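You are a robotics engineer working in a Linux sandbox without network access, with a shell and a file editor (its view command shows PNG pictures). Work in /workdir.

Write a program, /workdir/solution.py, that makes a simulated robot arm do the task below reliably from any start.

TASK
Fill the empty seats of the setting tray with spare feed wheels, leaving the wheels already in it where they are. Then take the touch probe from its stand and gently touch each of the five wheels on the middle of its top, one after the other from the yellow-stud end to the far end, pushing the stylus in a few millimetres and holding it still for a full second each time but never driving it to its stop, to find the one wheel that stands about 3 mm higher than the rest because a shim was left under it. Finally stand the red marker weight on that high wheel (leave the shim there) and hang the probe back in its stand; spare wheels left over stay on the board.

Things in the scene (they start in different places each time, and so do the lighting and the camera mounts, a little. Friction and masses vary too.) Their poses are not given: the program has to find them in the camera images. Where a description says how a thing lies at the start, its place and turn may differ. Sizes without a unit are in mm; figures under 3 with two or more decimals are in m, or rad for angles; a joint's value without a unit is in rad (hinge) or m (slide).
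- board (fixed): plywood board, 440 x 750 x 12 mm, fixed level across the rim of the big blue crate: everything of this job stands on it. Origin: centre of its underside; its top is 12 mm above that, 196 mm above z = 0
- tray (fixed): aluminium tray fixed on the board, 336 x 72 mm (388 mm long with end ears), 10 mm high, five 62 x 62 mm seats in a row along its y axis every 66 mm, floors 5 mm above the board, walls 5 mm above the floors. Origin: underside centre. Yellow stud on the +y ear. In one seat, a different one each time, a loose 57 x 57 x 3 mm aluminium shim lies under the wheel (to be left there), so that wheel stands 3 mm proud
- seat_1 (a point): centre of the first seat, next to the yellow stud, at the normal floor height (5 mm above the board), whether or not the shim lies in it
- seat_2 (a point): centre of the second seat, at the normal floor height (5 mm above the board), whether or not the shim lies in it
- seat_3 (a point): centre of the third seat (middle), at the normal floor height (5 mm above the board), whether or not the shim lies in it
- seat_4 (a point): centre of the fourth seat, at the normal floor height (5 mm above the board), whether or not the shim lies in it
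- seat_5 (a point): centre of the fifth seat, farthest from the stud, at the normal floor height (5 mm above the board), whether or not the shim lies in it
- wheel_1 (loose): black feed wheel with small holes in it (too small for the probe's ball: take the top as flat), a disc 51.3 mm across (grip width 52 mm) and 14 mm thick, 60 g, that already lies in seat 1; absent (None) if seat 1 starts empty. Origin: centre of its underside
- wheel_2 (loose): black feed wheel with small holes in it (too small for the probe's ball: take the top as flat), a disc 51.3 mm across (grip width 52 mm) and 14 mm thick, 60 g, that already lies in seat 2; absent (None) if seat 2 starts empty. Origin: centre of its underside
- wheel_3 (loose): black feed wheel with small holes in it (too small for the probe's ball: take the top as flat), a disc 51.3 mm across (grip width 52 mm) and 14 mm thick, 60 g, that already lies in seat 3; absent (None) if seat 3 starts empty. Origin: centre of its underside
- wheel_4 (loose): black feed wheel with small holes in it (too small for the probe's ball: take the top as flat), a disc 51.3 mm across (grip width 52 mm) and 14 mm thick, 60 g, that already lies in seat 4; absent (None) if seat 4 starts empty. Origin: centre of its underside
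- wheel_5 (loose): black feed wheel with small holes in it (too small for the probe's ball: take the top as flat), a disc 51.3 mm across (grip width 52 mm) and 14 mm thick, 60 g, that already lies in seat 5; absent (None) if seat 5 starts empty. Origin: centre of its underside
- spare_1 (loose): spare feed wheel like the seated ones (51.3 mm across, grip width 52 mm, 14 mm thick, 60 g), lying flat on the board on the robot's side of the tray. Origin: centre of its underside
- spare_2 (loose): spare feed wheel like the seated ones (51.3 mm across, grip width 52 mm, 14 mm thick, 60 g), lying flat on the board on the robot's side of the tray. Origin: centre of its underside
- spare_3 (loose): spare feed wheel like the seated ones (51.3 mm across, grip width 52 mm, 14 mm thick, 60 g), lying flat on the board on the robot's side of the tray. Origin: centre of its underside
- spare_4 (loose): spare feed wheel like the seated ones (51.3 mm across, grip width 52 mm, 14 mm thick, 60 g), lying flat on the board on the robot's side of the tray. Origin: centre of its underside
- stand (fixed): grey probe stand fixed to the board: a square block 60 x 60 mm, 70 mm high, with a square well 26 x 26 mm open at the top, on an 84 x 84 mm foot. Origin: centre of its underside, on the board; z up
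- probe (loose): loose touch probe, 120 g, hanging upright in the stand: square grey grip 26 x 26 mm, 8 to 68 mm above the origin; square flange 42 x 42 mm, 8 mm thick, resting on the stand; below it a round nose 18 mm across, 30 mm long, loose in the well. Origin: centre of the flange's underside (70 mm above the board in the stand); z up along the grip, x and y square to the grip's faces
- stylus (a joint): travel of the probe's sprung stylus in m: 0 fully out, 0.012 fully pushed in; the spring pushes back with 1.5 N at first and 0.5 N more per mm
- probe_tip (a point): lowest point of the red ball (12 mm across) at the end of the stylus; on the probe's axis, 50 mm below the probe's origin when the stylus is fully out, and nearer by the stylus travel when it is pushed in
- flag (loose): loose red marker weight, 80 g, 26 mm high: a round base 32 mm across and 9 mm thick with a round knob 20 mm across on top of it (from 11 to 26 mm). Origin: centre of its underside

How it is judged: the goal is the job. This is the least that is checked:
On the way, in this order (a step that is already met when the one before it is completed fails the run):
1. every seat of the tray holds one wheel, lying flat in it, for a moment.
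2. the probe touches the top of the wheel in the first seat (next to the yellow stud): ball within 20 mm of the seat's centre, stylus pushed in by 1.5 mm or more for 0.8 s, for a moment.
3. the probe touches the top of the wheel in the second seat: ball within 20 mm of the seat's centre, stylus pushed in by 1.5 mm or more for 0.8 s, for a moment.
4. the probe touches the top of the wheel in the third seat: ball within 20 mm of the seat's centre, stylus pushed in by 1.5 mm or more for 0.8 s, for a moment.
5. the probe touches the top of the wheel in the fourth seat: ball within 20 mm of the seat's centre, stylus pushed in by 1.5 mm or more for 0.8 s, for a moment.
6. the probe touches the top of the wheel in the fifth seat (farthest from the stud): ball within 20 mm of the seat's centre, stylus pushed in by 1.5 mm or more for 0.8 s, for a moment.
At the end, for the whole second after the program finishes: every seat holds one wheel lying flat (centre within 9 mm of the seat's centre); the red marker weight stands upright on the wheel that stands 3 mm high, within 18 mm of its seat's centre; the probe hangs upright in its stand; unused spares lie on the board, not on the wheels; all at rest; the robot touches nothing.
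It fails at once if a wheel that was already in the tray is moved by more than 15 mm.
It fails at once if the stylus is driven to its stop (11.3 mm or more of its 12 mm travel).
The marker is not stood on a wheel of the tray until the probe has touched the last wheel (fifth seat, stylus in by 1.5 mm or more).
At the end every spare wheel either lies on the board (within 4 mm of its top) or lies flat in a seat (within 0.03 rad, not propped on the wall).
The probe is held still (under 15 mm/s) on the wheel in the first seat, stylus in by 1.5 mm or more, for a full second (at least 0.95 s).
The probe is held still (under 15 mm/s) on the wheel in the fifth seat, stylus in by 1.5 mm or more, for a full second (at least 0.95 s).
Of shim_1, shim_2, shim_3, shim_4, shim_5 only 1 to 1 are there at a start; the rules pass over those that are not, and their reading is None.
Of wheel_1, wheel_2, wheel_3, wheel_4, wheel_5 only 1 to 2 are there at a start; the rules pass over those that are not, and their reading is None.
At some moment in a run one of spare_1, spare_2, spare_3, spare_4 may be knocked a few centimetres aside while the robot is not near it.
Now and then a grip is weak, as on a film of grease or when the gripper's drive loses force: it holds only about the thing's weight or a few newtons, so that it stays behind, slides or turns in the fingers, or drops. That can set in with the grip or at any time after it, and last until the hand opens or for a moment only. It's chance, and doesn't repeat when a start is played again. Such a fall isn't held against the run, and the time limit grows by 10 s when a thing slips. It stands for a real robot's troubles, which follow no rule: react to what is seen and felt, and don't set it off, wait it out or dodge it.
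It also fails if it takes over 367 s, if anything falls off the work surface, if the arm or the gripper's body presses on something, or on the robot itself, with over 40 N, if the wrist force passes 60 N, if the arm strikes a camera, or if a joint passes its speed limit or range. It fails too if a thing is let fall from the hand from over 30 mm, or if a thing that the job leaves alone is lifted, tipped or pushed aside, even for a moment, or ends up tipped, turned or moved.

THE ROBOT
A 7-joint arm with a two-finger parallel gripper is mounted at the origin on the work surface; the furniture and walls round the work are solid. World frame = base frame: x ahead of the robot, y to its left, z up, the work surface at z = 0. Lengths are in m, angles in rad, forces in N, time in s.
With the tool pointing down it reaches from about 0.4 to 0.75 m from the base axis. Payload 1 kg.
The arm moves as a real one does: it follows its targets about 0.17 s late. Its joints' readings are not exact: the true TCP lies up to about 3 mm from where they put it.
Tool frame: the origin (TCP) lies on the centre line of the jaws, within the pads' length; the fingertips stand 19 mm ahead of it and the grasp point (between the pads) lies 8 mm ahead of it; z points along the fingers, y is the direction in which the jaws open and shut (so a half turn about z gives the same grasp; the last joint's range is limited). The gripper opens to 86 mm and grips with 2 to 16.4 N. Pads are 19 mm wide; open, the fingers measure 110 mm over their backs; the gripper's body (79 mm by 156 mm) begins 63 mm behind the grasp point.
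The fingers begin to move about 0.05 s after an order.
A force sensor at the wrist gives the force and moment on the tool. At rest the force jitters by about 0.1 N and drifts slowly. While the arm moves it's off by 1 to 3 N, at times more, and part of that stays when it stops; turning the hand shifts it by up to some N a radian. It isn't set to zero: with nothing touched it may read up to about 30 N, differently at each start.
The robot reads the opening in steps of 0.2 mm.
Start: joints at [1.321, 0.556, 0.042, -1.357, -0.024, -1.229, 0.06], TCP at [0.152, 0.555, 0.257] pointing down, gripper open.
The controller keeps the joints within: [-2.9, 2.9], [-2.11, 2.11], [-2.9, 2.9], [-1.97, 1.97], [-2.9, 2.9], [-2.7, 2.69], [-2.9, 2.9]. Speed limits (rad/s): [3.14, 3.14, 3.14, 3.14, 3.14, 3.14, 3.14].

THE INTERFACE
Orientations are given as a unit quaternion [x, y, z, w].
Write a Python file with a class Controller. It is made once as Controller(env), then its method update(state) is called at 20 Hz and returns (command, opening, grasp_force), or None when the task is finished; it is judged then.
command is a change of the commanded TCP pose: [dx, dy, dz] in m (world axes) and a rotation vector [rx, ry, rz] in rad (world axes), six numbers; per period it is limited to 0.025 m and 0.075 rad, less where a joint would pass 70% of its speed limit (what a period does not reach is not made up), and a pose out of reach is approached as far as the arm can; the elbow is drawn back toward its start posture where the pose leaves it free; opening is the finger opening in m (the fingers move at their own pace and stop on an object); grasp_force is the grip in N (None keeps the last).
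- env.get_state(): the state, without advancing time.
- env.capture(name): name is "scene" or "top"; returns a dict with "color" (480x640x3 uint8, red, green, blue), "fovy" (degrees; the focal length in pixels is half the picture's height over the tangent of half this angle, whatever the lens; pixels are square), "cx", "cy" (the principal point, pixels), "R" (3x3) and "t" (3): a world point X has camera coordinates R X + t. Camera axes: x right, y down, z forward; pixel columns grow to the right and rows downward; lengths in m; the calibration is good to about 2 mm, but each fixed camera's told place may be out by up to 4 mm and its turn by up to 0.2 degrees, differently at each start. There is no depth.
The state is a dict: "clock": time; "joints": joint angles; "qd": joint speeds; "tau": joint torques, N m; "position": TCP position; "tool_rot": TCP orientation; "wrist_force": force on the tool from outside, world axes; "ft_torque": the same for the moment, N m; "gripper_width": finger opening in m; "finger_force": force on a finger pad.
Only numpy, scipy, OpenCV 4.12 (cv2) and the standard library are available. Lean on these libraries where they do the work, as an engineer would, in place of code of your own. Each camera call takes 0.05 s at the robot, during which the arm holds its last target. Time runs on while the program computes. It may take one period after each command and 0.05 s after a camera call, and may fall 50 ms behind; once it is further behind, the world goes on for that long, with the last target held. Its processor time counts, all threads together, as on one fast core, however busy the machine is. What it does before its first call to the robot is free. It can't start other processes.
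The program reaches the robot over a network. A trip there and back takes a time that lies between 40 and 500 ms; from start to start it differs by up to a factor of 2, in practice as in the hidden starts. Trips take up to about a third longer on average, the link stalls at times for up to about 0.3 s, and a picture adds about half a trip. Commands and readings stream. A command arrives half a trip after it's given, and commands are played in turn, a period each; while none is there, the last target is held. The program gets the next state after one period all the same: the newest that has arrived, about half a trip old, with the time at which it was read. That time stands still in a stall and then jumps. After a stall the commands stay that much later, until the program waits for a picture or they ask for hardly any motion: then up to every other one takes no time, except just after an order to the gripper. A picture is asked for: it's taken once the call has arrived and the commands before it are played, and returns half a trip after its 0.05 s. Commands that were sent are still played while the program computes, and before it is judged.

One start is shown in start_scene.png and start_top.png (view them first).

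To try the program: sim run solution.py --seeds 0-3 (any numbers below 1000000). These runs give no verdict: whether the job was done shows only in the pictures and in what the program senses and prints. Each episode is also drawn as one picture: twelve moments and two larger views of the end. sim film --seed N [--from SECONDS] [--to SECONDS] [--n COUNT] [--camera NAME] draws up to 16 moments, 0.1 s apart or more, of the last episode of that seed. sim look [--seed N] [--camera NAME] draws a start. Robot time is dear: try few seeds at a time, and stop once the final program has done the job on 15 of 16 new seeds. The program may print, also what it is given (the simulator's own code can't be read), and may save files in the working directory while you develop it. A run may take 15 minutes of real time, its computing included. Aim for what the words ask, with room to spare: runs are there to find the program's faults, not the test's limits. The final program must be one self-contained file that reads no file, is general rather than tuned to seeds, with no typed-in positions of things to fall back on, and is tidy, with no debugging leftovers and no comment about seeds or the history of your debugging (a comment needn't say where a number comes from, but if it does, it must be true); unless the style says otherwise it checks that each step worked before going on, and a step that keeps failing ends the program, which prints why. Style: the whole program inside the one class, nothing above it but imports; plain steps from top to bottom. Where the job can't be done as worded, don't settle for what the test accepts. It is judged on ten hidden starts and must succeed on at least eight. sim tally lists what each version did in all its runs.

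View /workdir/start_scene.png

View /workdir/start_top.png

```bash
cd /workdir; ls -la; sim --help; sim run --help; sim look --help; sim film --help; nproc; python3 -c "import scipy,cv2,sys;print(scipy.__version__,cv2.__version__,sys.version)"
```

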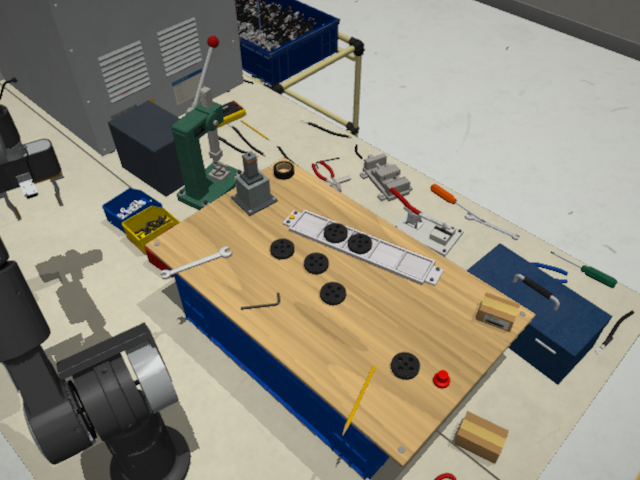

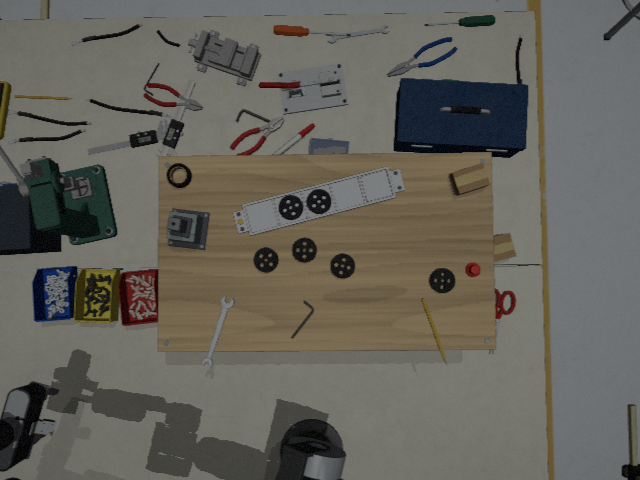

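```text
total 832
drwxr-xr-x  3 agent agent   4096 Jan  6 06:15 .
drwxr-xr-x 23 root  root    4096 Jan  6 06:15 ..
drwxr-xr-x  2 agent agent   4096 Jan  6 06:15 pics
-rw-r--r--  1 agent agent 392132 Jan  1  1970 start_scene.png
-rw-r--r--  1 agent agent 444787 Jan  1  1970 start_top.png
usage: sim [-h] {run,look,film,tally} ...

positional arguments:
  {run,look,film,tally}

options:
  -h, --help            show this help message and exit
usage: sim run [-h] [--seeds SEEDS] [--film] program

positional arguments:
  program

options:
  -h, --help     show this help message and exit
  --seeds SEEDS
  --film
usage: sim look [-h] [--seed SEED] [--camera CAMERA]

options:
  -h, --help       show this help message and exit
  --seed SEED
  --camera CAMERA
usage: sim film [-h] [--seed SEED] [--from START] [--to STOP] [--n N]
                [--camera CAMERA]

options:
  -h, --help       show this help message and exit
  --seed SEED
  --from START
  --to STOP
  --n N
  --camera CAMERA
4
1.16.1 4.12.0 3.13.15 (main, Aug  5 2026, 12:25:43) [GCC 15.3.0]
```

```bash
cd /workdir; for s in 0 1 2 3; do sim look --seed $s --camera top; done; sim look --seed 0; ls -la pics
```

```text
picture: /workdir/pics/look_1.png
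picture: /workdir/pics/look_2.png
picture: /workdir/pics/look_3.png
picture: /workdir/pics/look_4.png
picture: /workdir/pics/look_5.png
total 2092
drwxr-xr-x 2 agent agent   4096 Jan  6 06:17 .
drwxr-xr-x 3 agent agent   4096 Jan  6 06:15 ..
-rw-r--r-- 1 agent agent 437922 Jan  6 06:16 look_1.png
-rw-r--r-- 1 agent agent 441339 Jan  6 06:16 look_2.png
-rw-r--r-- 1 agent agent 441237 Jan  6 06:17 look_3.png
-rw-r--r-- 1 agent agent 441210 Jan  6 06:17 look_4.png
-rw-r--r-- 1 agent agent 364578 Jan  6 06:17 look_5.png
```

```bash
cd /workdir; python3 -c "
import cv2,numpy as np
ims=[cv2.resize(cv2.imread(f'pics/look_{i}.png')[120:390,130:530],None,fx=2,fy=2,interpolation=cv2.INTER_CUBIC) for i in (1,2,3,4)]
cv2.imwrite('m.png',np.vstack([np.hstack(ims[:2]),np.hstack(ims[2:])]))"
```

View /workdir/m.png

View /workdir/pics/look_5.png

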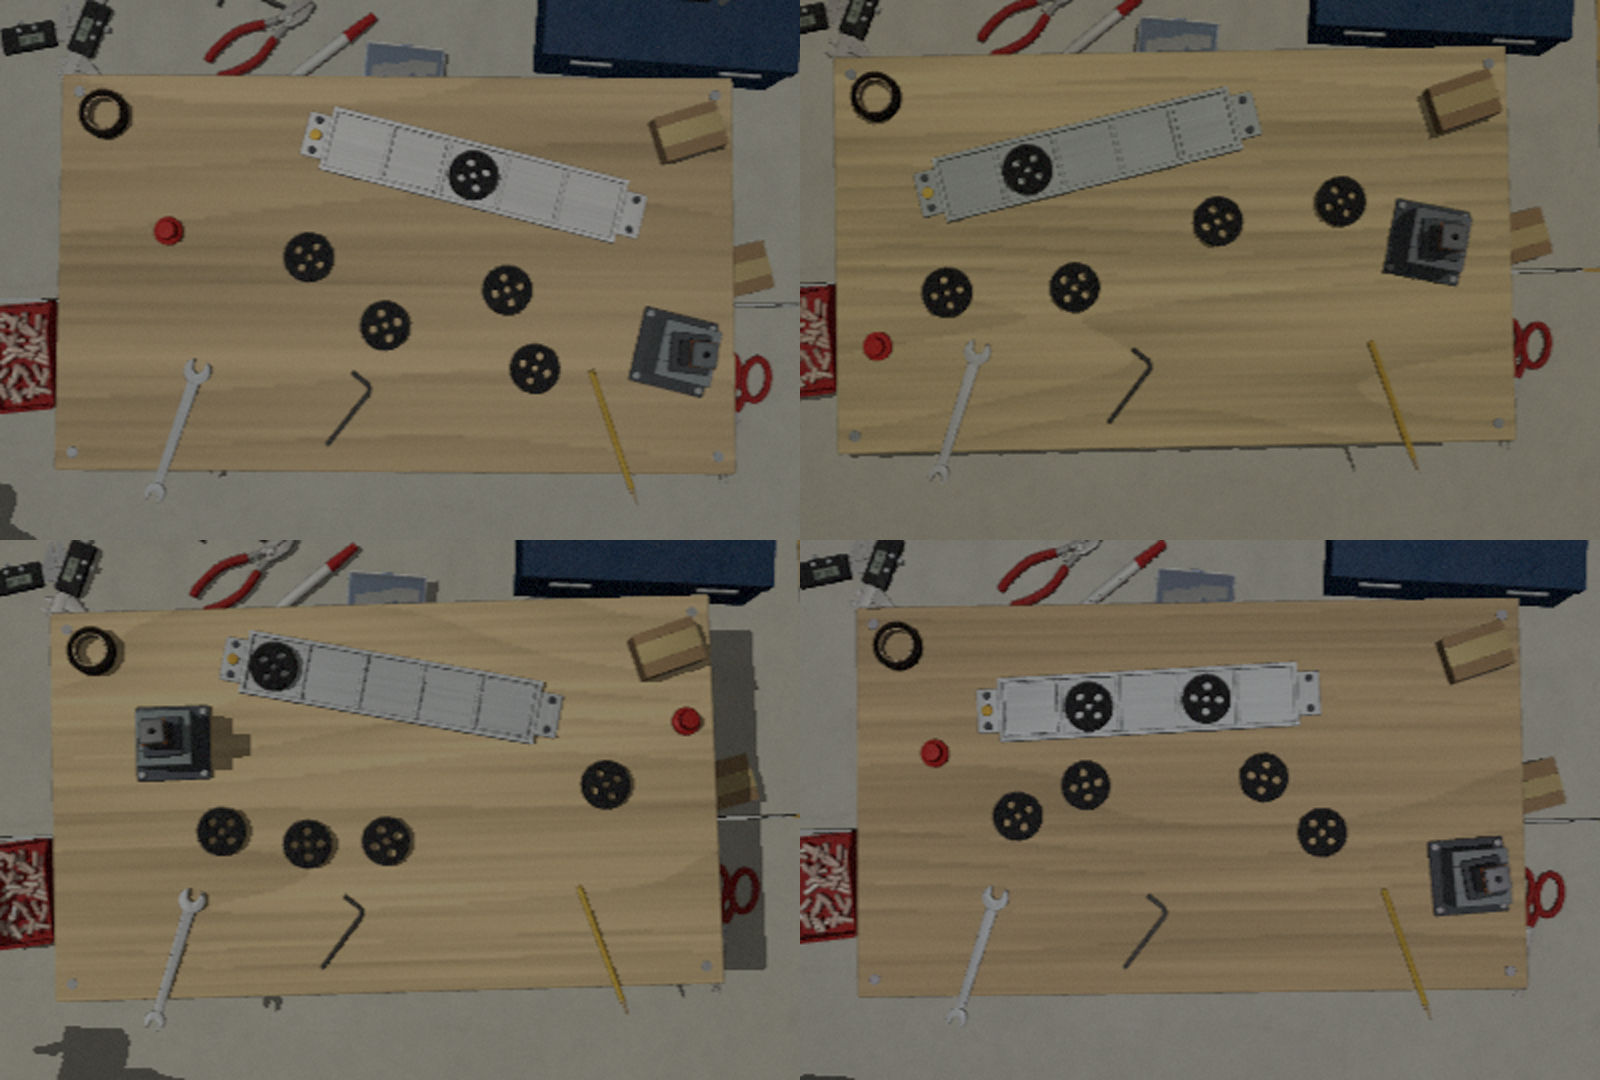

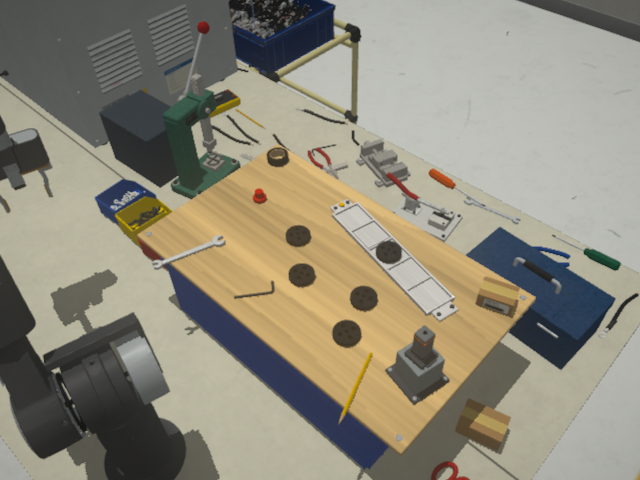

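```bash
cd /workdir; mkdir -p data; cat > grab.py <<'E'
import numpy as np, pickle, hashlib
class Controller:
    def __init__(s, env):
        s.env=env
        st=env.get_state()
        d={n:[env.capture(n) for _ in range(3)] for n in("top","scene")}
        d['state']=st
        import time
        f='data/g_%d.pkl'%(time.time()*1000)
        pickle.dump(d,open(f,'wb'))
        print(f,st['clock'],env.get_state()['clock'])
        print(st)
        for n in("top","scene"):
            c=d[n][0]; print(n,c['fovy'],c['cx'],c['cy'],-np.array(c['R']).T@c['t'],np.array(c['R']).round(3).tolist(), c.keys())
    def update(s,st): return None
E
time sim run grab.py --seeds 0-1; ls data
```

```text
seed 0: ran (3.81 s)
  peaks (forces smoothed over 0.04 s; joint_speed as a share of its limit): {'wrist_N': 0.14, 'joint_speed': 0.0}
  printed:
    data/g_1799216273804.pkl 0.0 2.3917
    {'clock': 0.0, 'joints': array([ 1.32052611,  0.55587192,  0.04355108, -1.35714386, -0.02160828,
           -1.22941008,  0.06031319]), 'qd': array([-0.00610933, -0.00071457, -0.00340301,  0.00095203, -0.00142547,
            0.0019932 ,  0.00033868]), 'tau': array([-9.17542288e-02, -4.00760892e+01, -1.69015386e+00,  1.25953463e+01,
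           -6.32462867e-01, -1.23492987e-03,  1.88660979e-02]), 'position': array([0.15041916, 0.55491022, 0.2572072 ]), 'tool_rot': array([ 0.79473276,  0.60695807, -0.00097484, -0.00088713]), 'wrist_force': array([  3.61667517,   6.77386698, -11.33491144]), 'ft_torque': array([ 0.16810164, -0.21928434, -0.08010467]), 'finger_force': 0.0, 'gripper_width': 0.085565}
    top 42.23126600039708 318.9575471941559 246.57274515696153 [ 0.43560759 -0.01803943  1.57358291] [[0.004, -1.0, 0.002], [-0.998, -0.004, -0.056], [0.056, -0.001, -0.998]] dict_keys(['color', 'fovy', 'cx', 'cy', 'R', 't'])
    scene 43.806670494533776 326.08124933866753 247.87729628370664 [-0.10514395 -0.61911461  1.15842159] [[0.678, -0.735, -0.022], [-0.554, -0.491, -0.673], [0.484, 0.468, -0.739]] dict_keys(['color', 'fovy', 'cx', 'cy', 'R', 't'])
seed 1: ran (4.58 s)
  peaks (forces smoothed over 0.04 s; joint_speed as a share of its limit): {'wrist_N': 0.14, 'joint_speed': 0.0}
  printed:
    data/g_1799216273504.pkl 0.0 3.125
    {'clock': 0.0, 'joints': array([ 1.32053429,  0.55587942,  0.04353966, -1.35715201, -0.02160597,
           -1.22938842,  0.060297  ]), 'qd': array([-0.00599726, -0.00042995, -0.00194082,  0.00161504, -0.00132927,
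            0.00141146,  0.00055825]), 'tau': array([-8.90444028e-02, -4.00559256e+01, -1.68046044e+00,  1.26193489e+01,
           -6.14501318e-01,  6.50933543e-03,  1.85503889e-02]), 'position': array([0.15041977, 0.5549119 , 0.2572007 ]), 'tool_rot': array([ 0.79472851,  0.60696365, -0.00097153, -0.00088771]), 'wrist_force': array([ 0.95973456, -6.5841965 , -2.92627253]), 'ft_torque': array([-0.06965473,  0.00980576, -0.06894714]), 'finger_force': 0.0, 'gripper_width': 0.085565}
    top 42.23126600039708 318.9575471941559 246.57274515696153 [ 0.43785737 -0.02948499  1.57068715] [[-0.019, -1.0, 0.007], [-0.999, 0.019, -0.032], [0.032, -0.008, -0.999]] dict_keys(['color', 'fovy', 'cx', 'cy', 'R', 't'])
    scene 43.806670494533776 326.08124933866753 247.87729628370664 [-0.08983808 -0.60131397  1.16300615] [[0.685, -0.728, -0.003], [-0.535, -0.501, -0.68], [0.494, 0.468, -0.733]] dict_keys(['color', 'fovy', 'cx', 'cy', 'R', 't'])
2 run
g_1799216273504.pkl
g_1799216273804.pkl

real	0m12.902s
user	0m0.026s
sys	0m0.026s
```

```bash
cd /workdir; rm data/*; sed -i 's/range(3)/range(2)/; /print(st)/d; /for n in("top","scene"):$/d; /c=d\[n\]\[0\]/d' grab.py; sed -i "s/f='data\/g_%d.pkl'%(time.time()\*1000)/f='data\/g_%s.pkl'%hashlib.md5(d['top'][0]['t'].tobytes()).hexdigest()[:6]/" grab.py; cat grab.py; sim run grab.py --seeds 0-15 > grab.log; grep -E "seed|data" grab.log | paste - - | tee /tmp/l; while read a s b c d f r; do mv $f data/s${s%:}.pkl; done < /tmp/l; ls data
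```

```text
import numpy as np, pickle, hashlib
class Controller:
    def __init__(s, env):
        s.env=env
        st=env.get_state()
        d={n:[env.capture(n) for _ in range(2)] for n in("top","scene")}
        d['state']=st
        import time
        f='data/g_%s.pkl'%hashlib.md5(d['top'][0]['t'].tobytes()).hexdigest()[:6]
        pickle.dump(d,open(f,'wb'))
        print(f,st['clock'],env.get_state()['clock'])
    def update(s,st): return None
seed 0: ran (2.98 s)	    data/g_67fb87.pkl 0.0 1.5667
seed 1: ran (3.49 s)	    data/g_ea8901.pkl 0.0 2.0333
seed 2: ran (3.24 s)	    data/g_50efe0.pkl 0.0 1.8
seed 3: ran (2.95 s)	    data/g_5abaa7.pkl 0.0 1.525
seed 4: ran (3.31 s)	    data/g_5ea21e.pkl 0.0 1.8583
seed 5: ran (3.53 s)	    data/g_1b6a10.pkl 0.0 2.0583
seed 6: ran (2.85 s)	    data/g_4f3bb6.pkl 0.0 1.4417
seed 7: ran (3.68 s)	    data/g_8c1a60.pkl 0.0 2.2
seed 8: ran (3.21 s)	    data/g_11614d.pkl 0.0 1.7667
seed 9: ran (2.89 s)	    data/g_7b81cf.pkl 0.0 1.475
seed 10: ran (3.02 s)	    data/g_ea2a6b.pkl 0.0 1.5917
seed 11: ran (3.02 s)	    data/g_7ca6b2.pkl 0.0 1.5917
seed 12: ran (3.62 s)	    data/g_fcf5d9.pkl 0.0 2.15
seed 13: ran (2.81 s)	    data/g_30f87a.pkl 0.0 1.4
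seed 14: ran (3.14 s)	    data/g_f39571.pkl 0.0 1.7083
seed 15: ran (2.78 s)	    data/g_1b199b.pkl 0.0 1.375
s0.pkl
s1.pkl
s10.pkl
s11.pkl
s12.pkl
s13.pkl
s14.pkl
s15.pkl
s2.pkl
s3.pkl
s4.pkl
s5.pkl
s6.pkl
s7.pkl
s8.pkl
s9.pkl
```

```bash
cd /workdir; cat > v.py <<'E'
import pickle,numpy as np,cv2
def load(s): return pickle.load(open(f'data/s{s}.pkl','rb'))
def proj(c,X):
    X=np.asarray(X,float);p=X@c['R'].T+c['t'];f=240/np.tan(np.radians(c['fovy'])/2)
    return np.stack([f*p[...,0]/p[...,2]+c['cx'],f*p[...,1]/p[...,2]+c['cy']],-1)
def ortho(c,z,x0=.28,x1=.80,y0=-.42,y1=.42,res=.001):
    xs=np.arange(x1,x0,-res);ys=np.arange(y1,y0,-res)
    X,Y=np.meshgrid(xs,ys,indexing='ij');uv=proj(c,np.stack([X,Y,X*0+z],-1)).astype('f4')
    return cv2.remap(c['color'],uv[...,0],uv[...,1],cv2.INTER_CUBIC)[...,::-1]
E
python3 -c "
from v import *
ims=[ortho(load(s)['top'][0],.196,res=.0018) for s in range(16)]
cv2.imwrite('m.png',np.vstack([np.hstack(ims[i:i+4]) for i in range(0,16,4)]))
ims=[ortho(load(s)[n][0],.196) for s in (0,5) for n in('top','scene')]
cv2.imwrite('m2.png',np.vstack([np.hstack(ims[i:i+2]) for i in range(0,4,2)]))
d=load(0);print((d['top'][0]['color'].astype(float)-d['top'][1]['color']).std())
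"
```

View /workdir/m.png

View /workdir/m2.png

```text
2.3954814028542755
```

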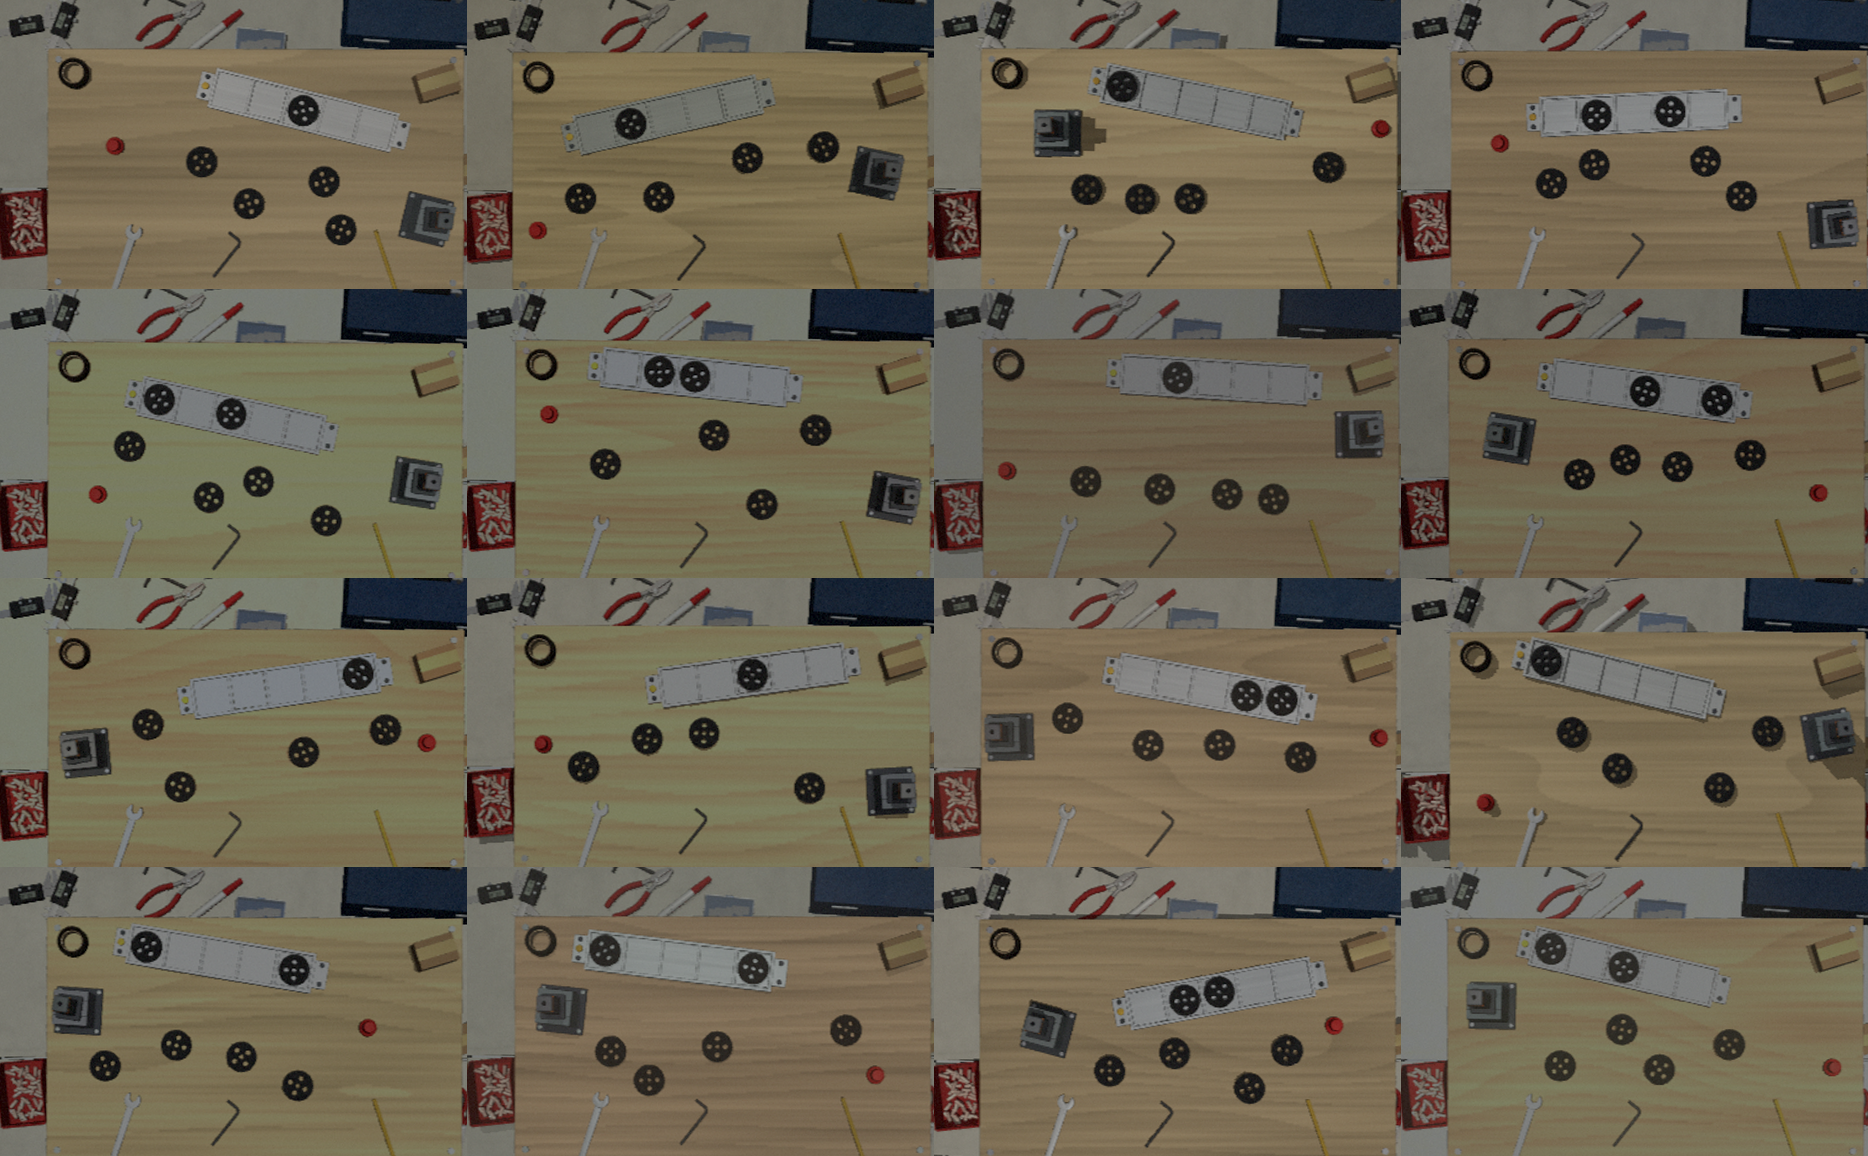

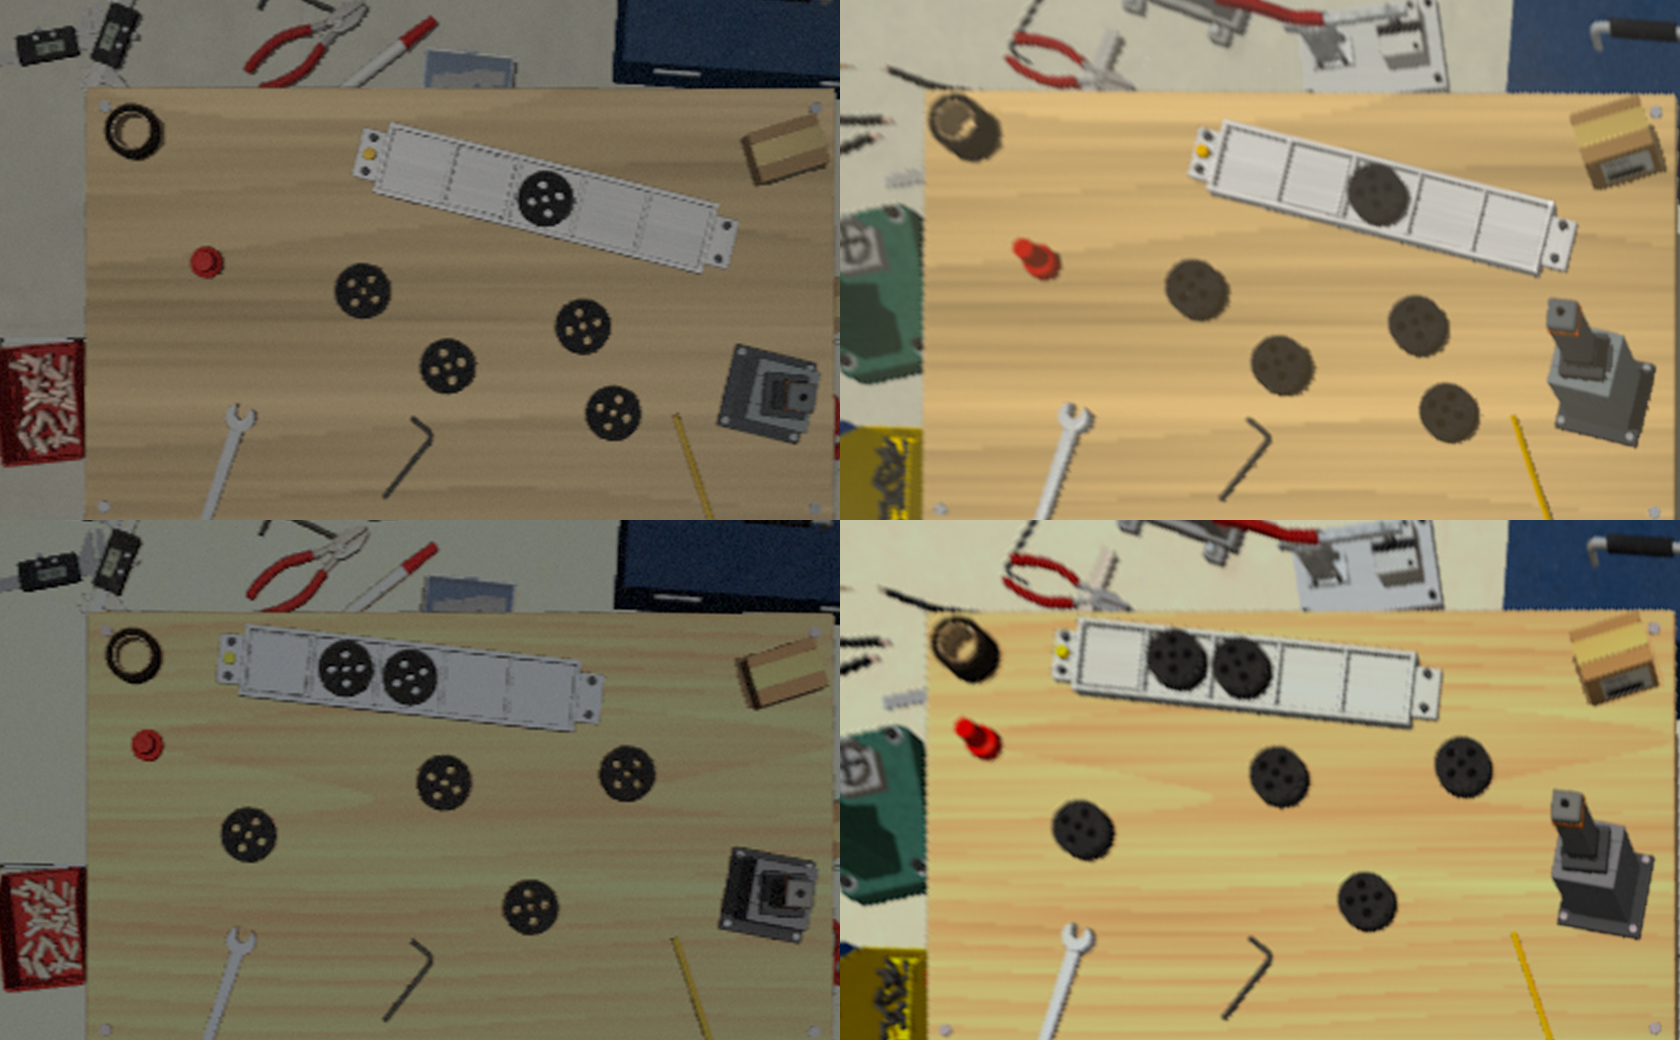

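```bash
cd /workdir; python3 -c "
from v import *
P={0:(428,218),1:(876-467,173),2:(1058-934,133),5:(895-467,497-289),6:(1360-934,434-289),10:(1010-934,737-578),11:(1828-1401,735-578),14:(1048-934,1028-867)}
rows=[];r2=[]
for s,(u,v) in P.items():
    x=.8-v*.0018;y=.42-u*.0018
    d=load(s)
    rows.append(cv2.convertScaleAbs(ortho(d['top'][0],.27,x-.07,x+.0699,y-.07,y+.0699,.00035),alpha=2))
    r2.append(ortho(d['scene'][0],.27,x-.11,x+.1099,y-.11,y+.1099,.00055))
cv2.imwrite('m.png',np.vstack([np.hstack(rows[:4]),np.hstack(r2[:4]),np.hstack(rows[4:]),np.hstack(r2[4:])]))
r=[]
for s in (1,2,6,11,15):
    im=ortho(load(s)['top'][0],.205,.5,.72,-.36,.34,.0008).astype('f4')
    c=(im[...,0]/(im[...,1]+im[...,2]+1)*2)
    r.append(np.hstack([np.clip(im*1.7,0,255),np.repeat(np.clip((c-.4)*350,0,255)[...,None],3,2)]))
cv2.imwrite('m2.png',np.vstack(r).astype('u1'))
"
```

View /workdir/m.png

View /workdir/m2.png

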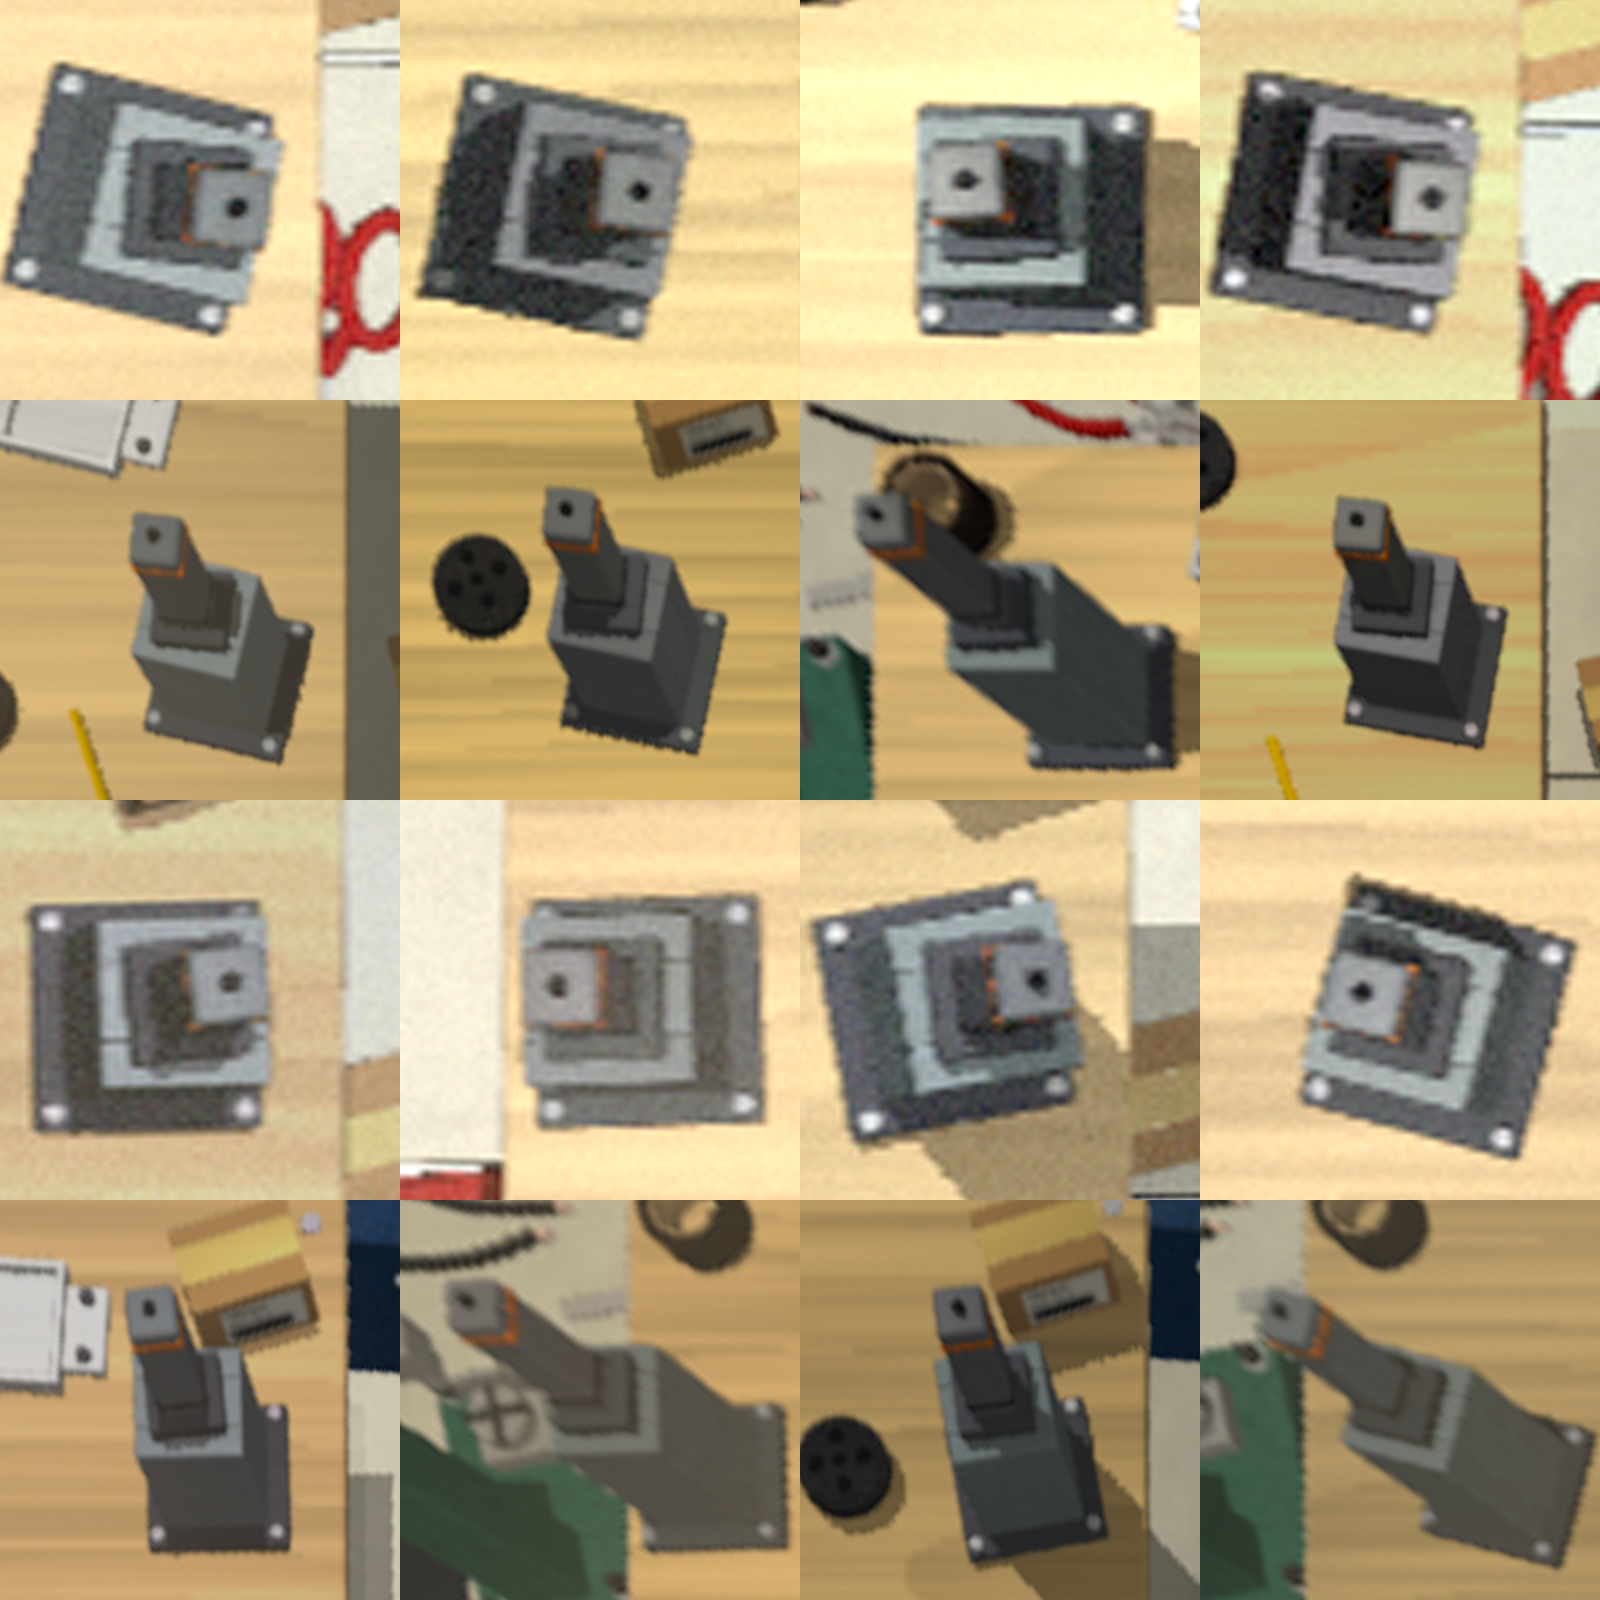

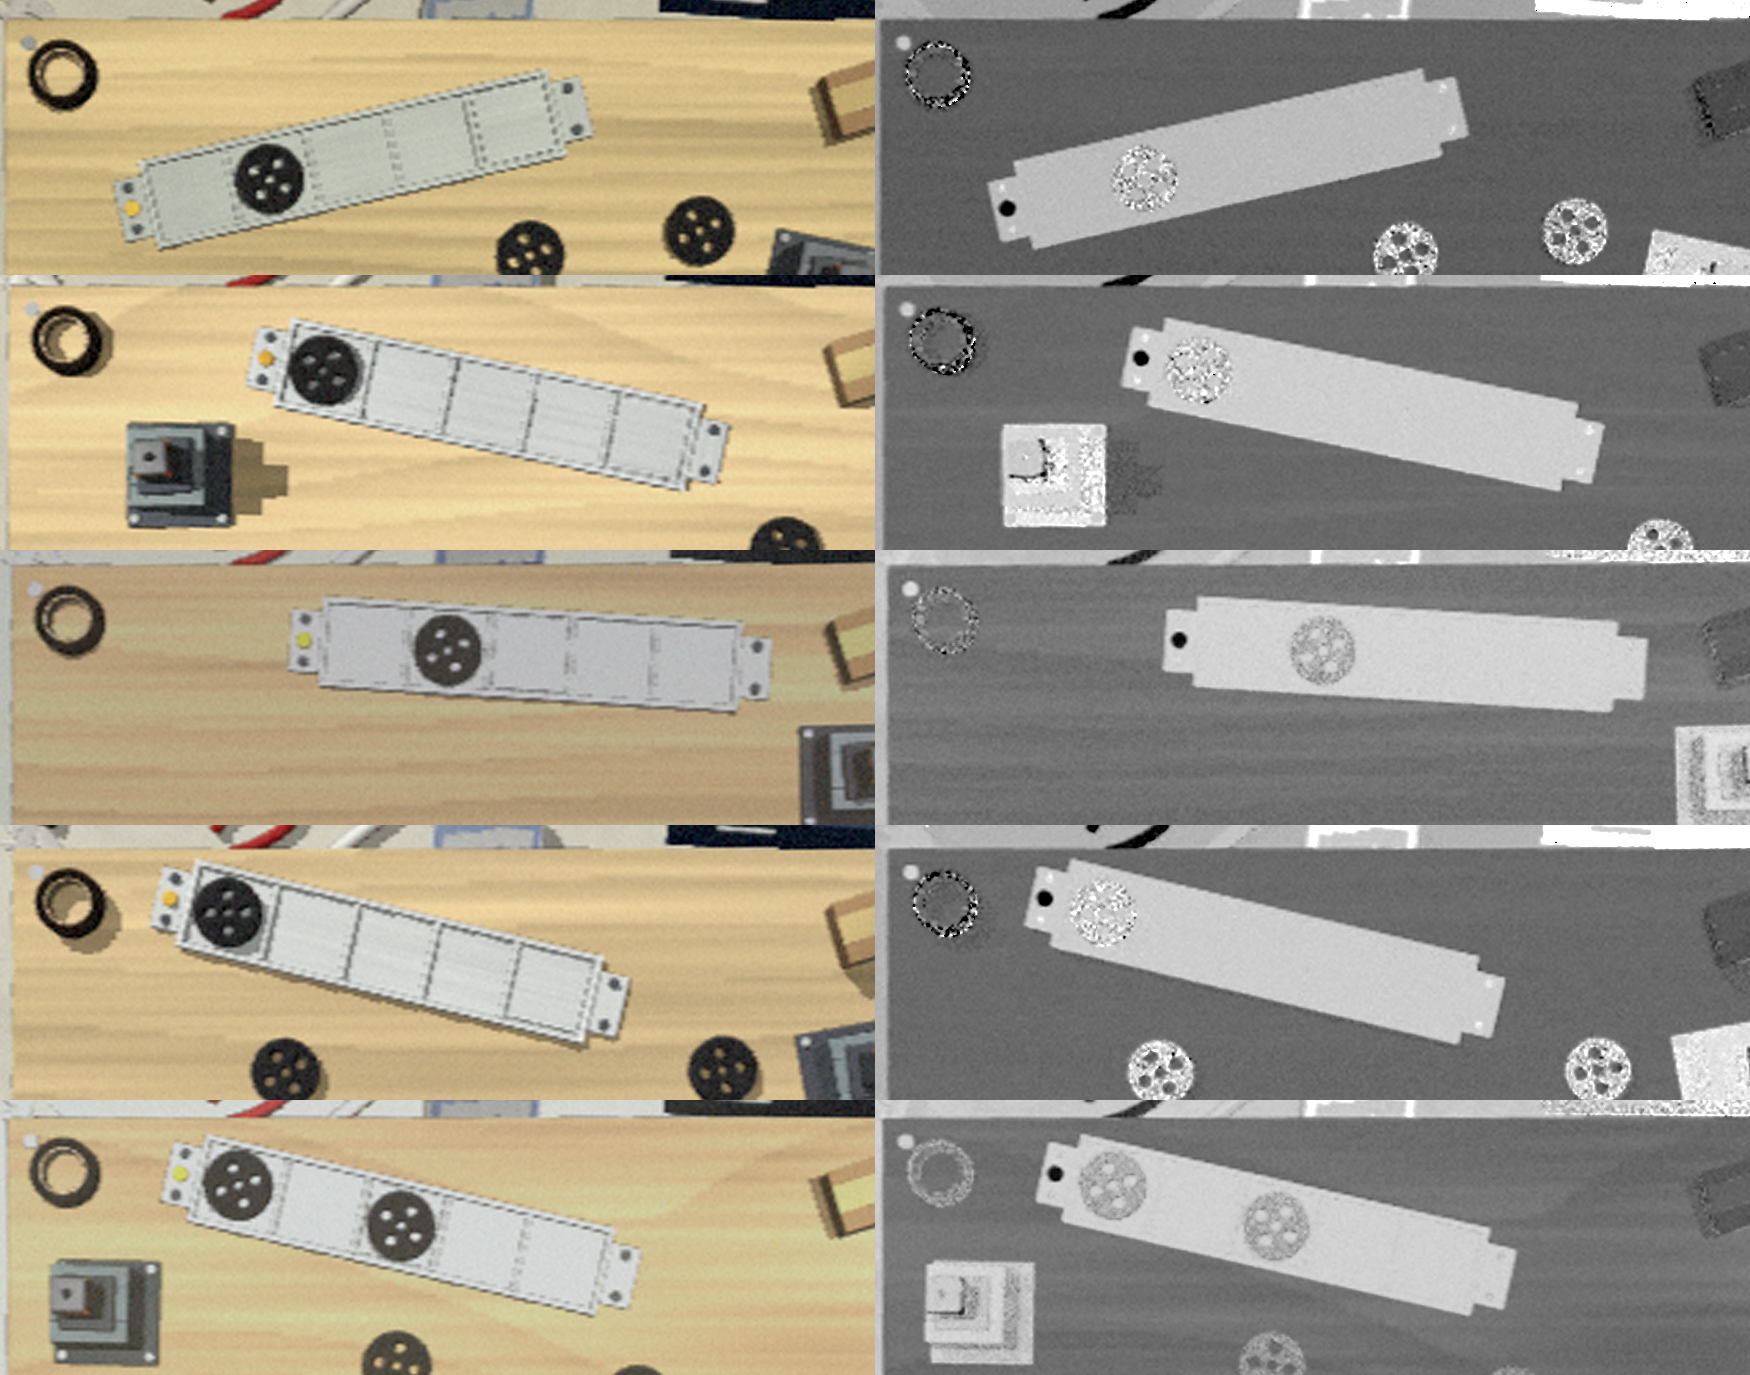

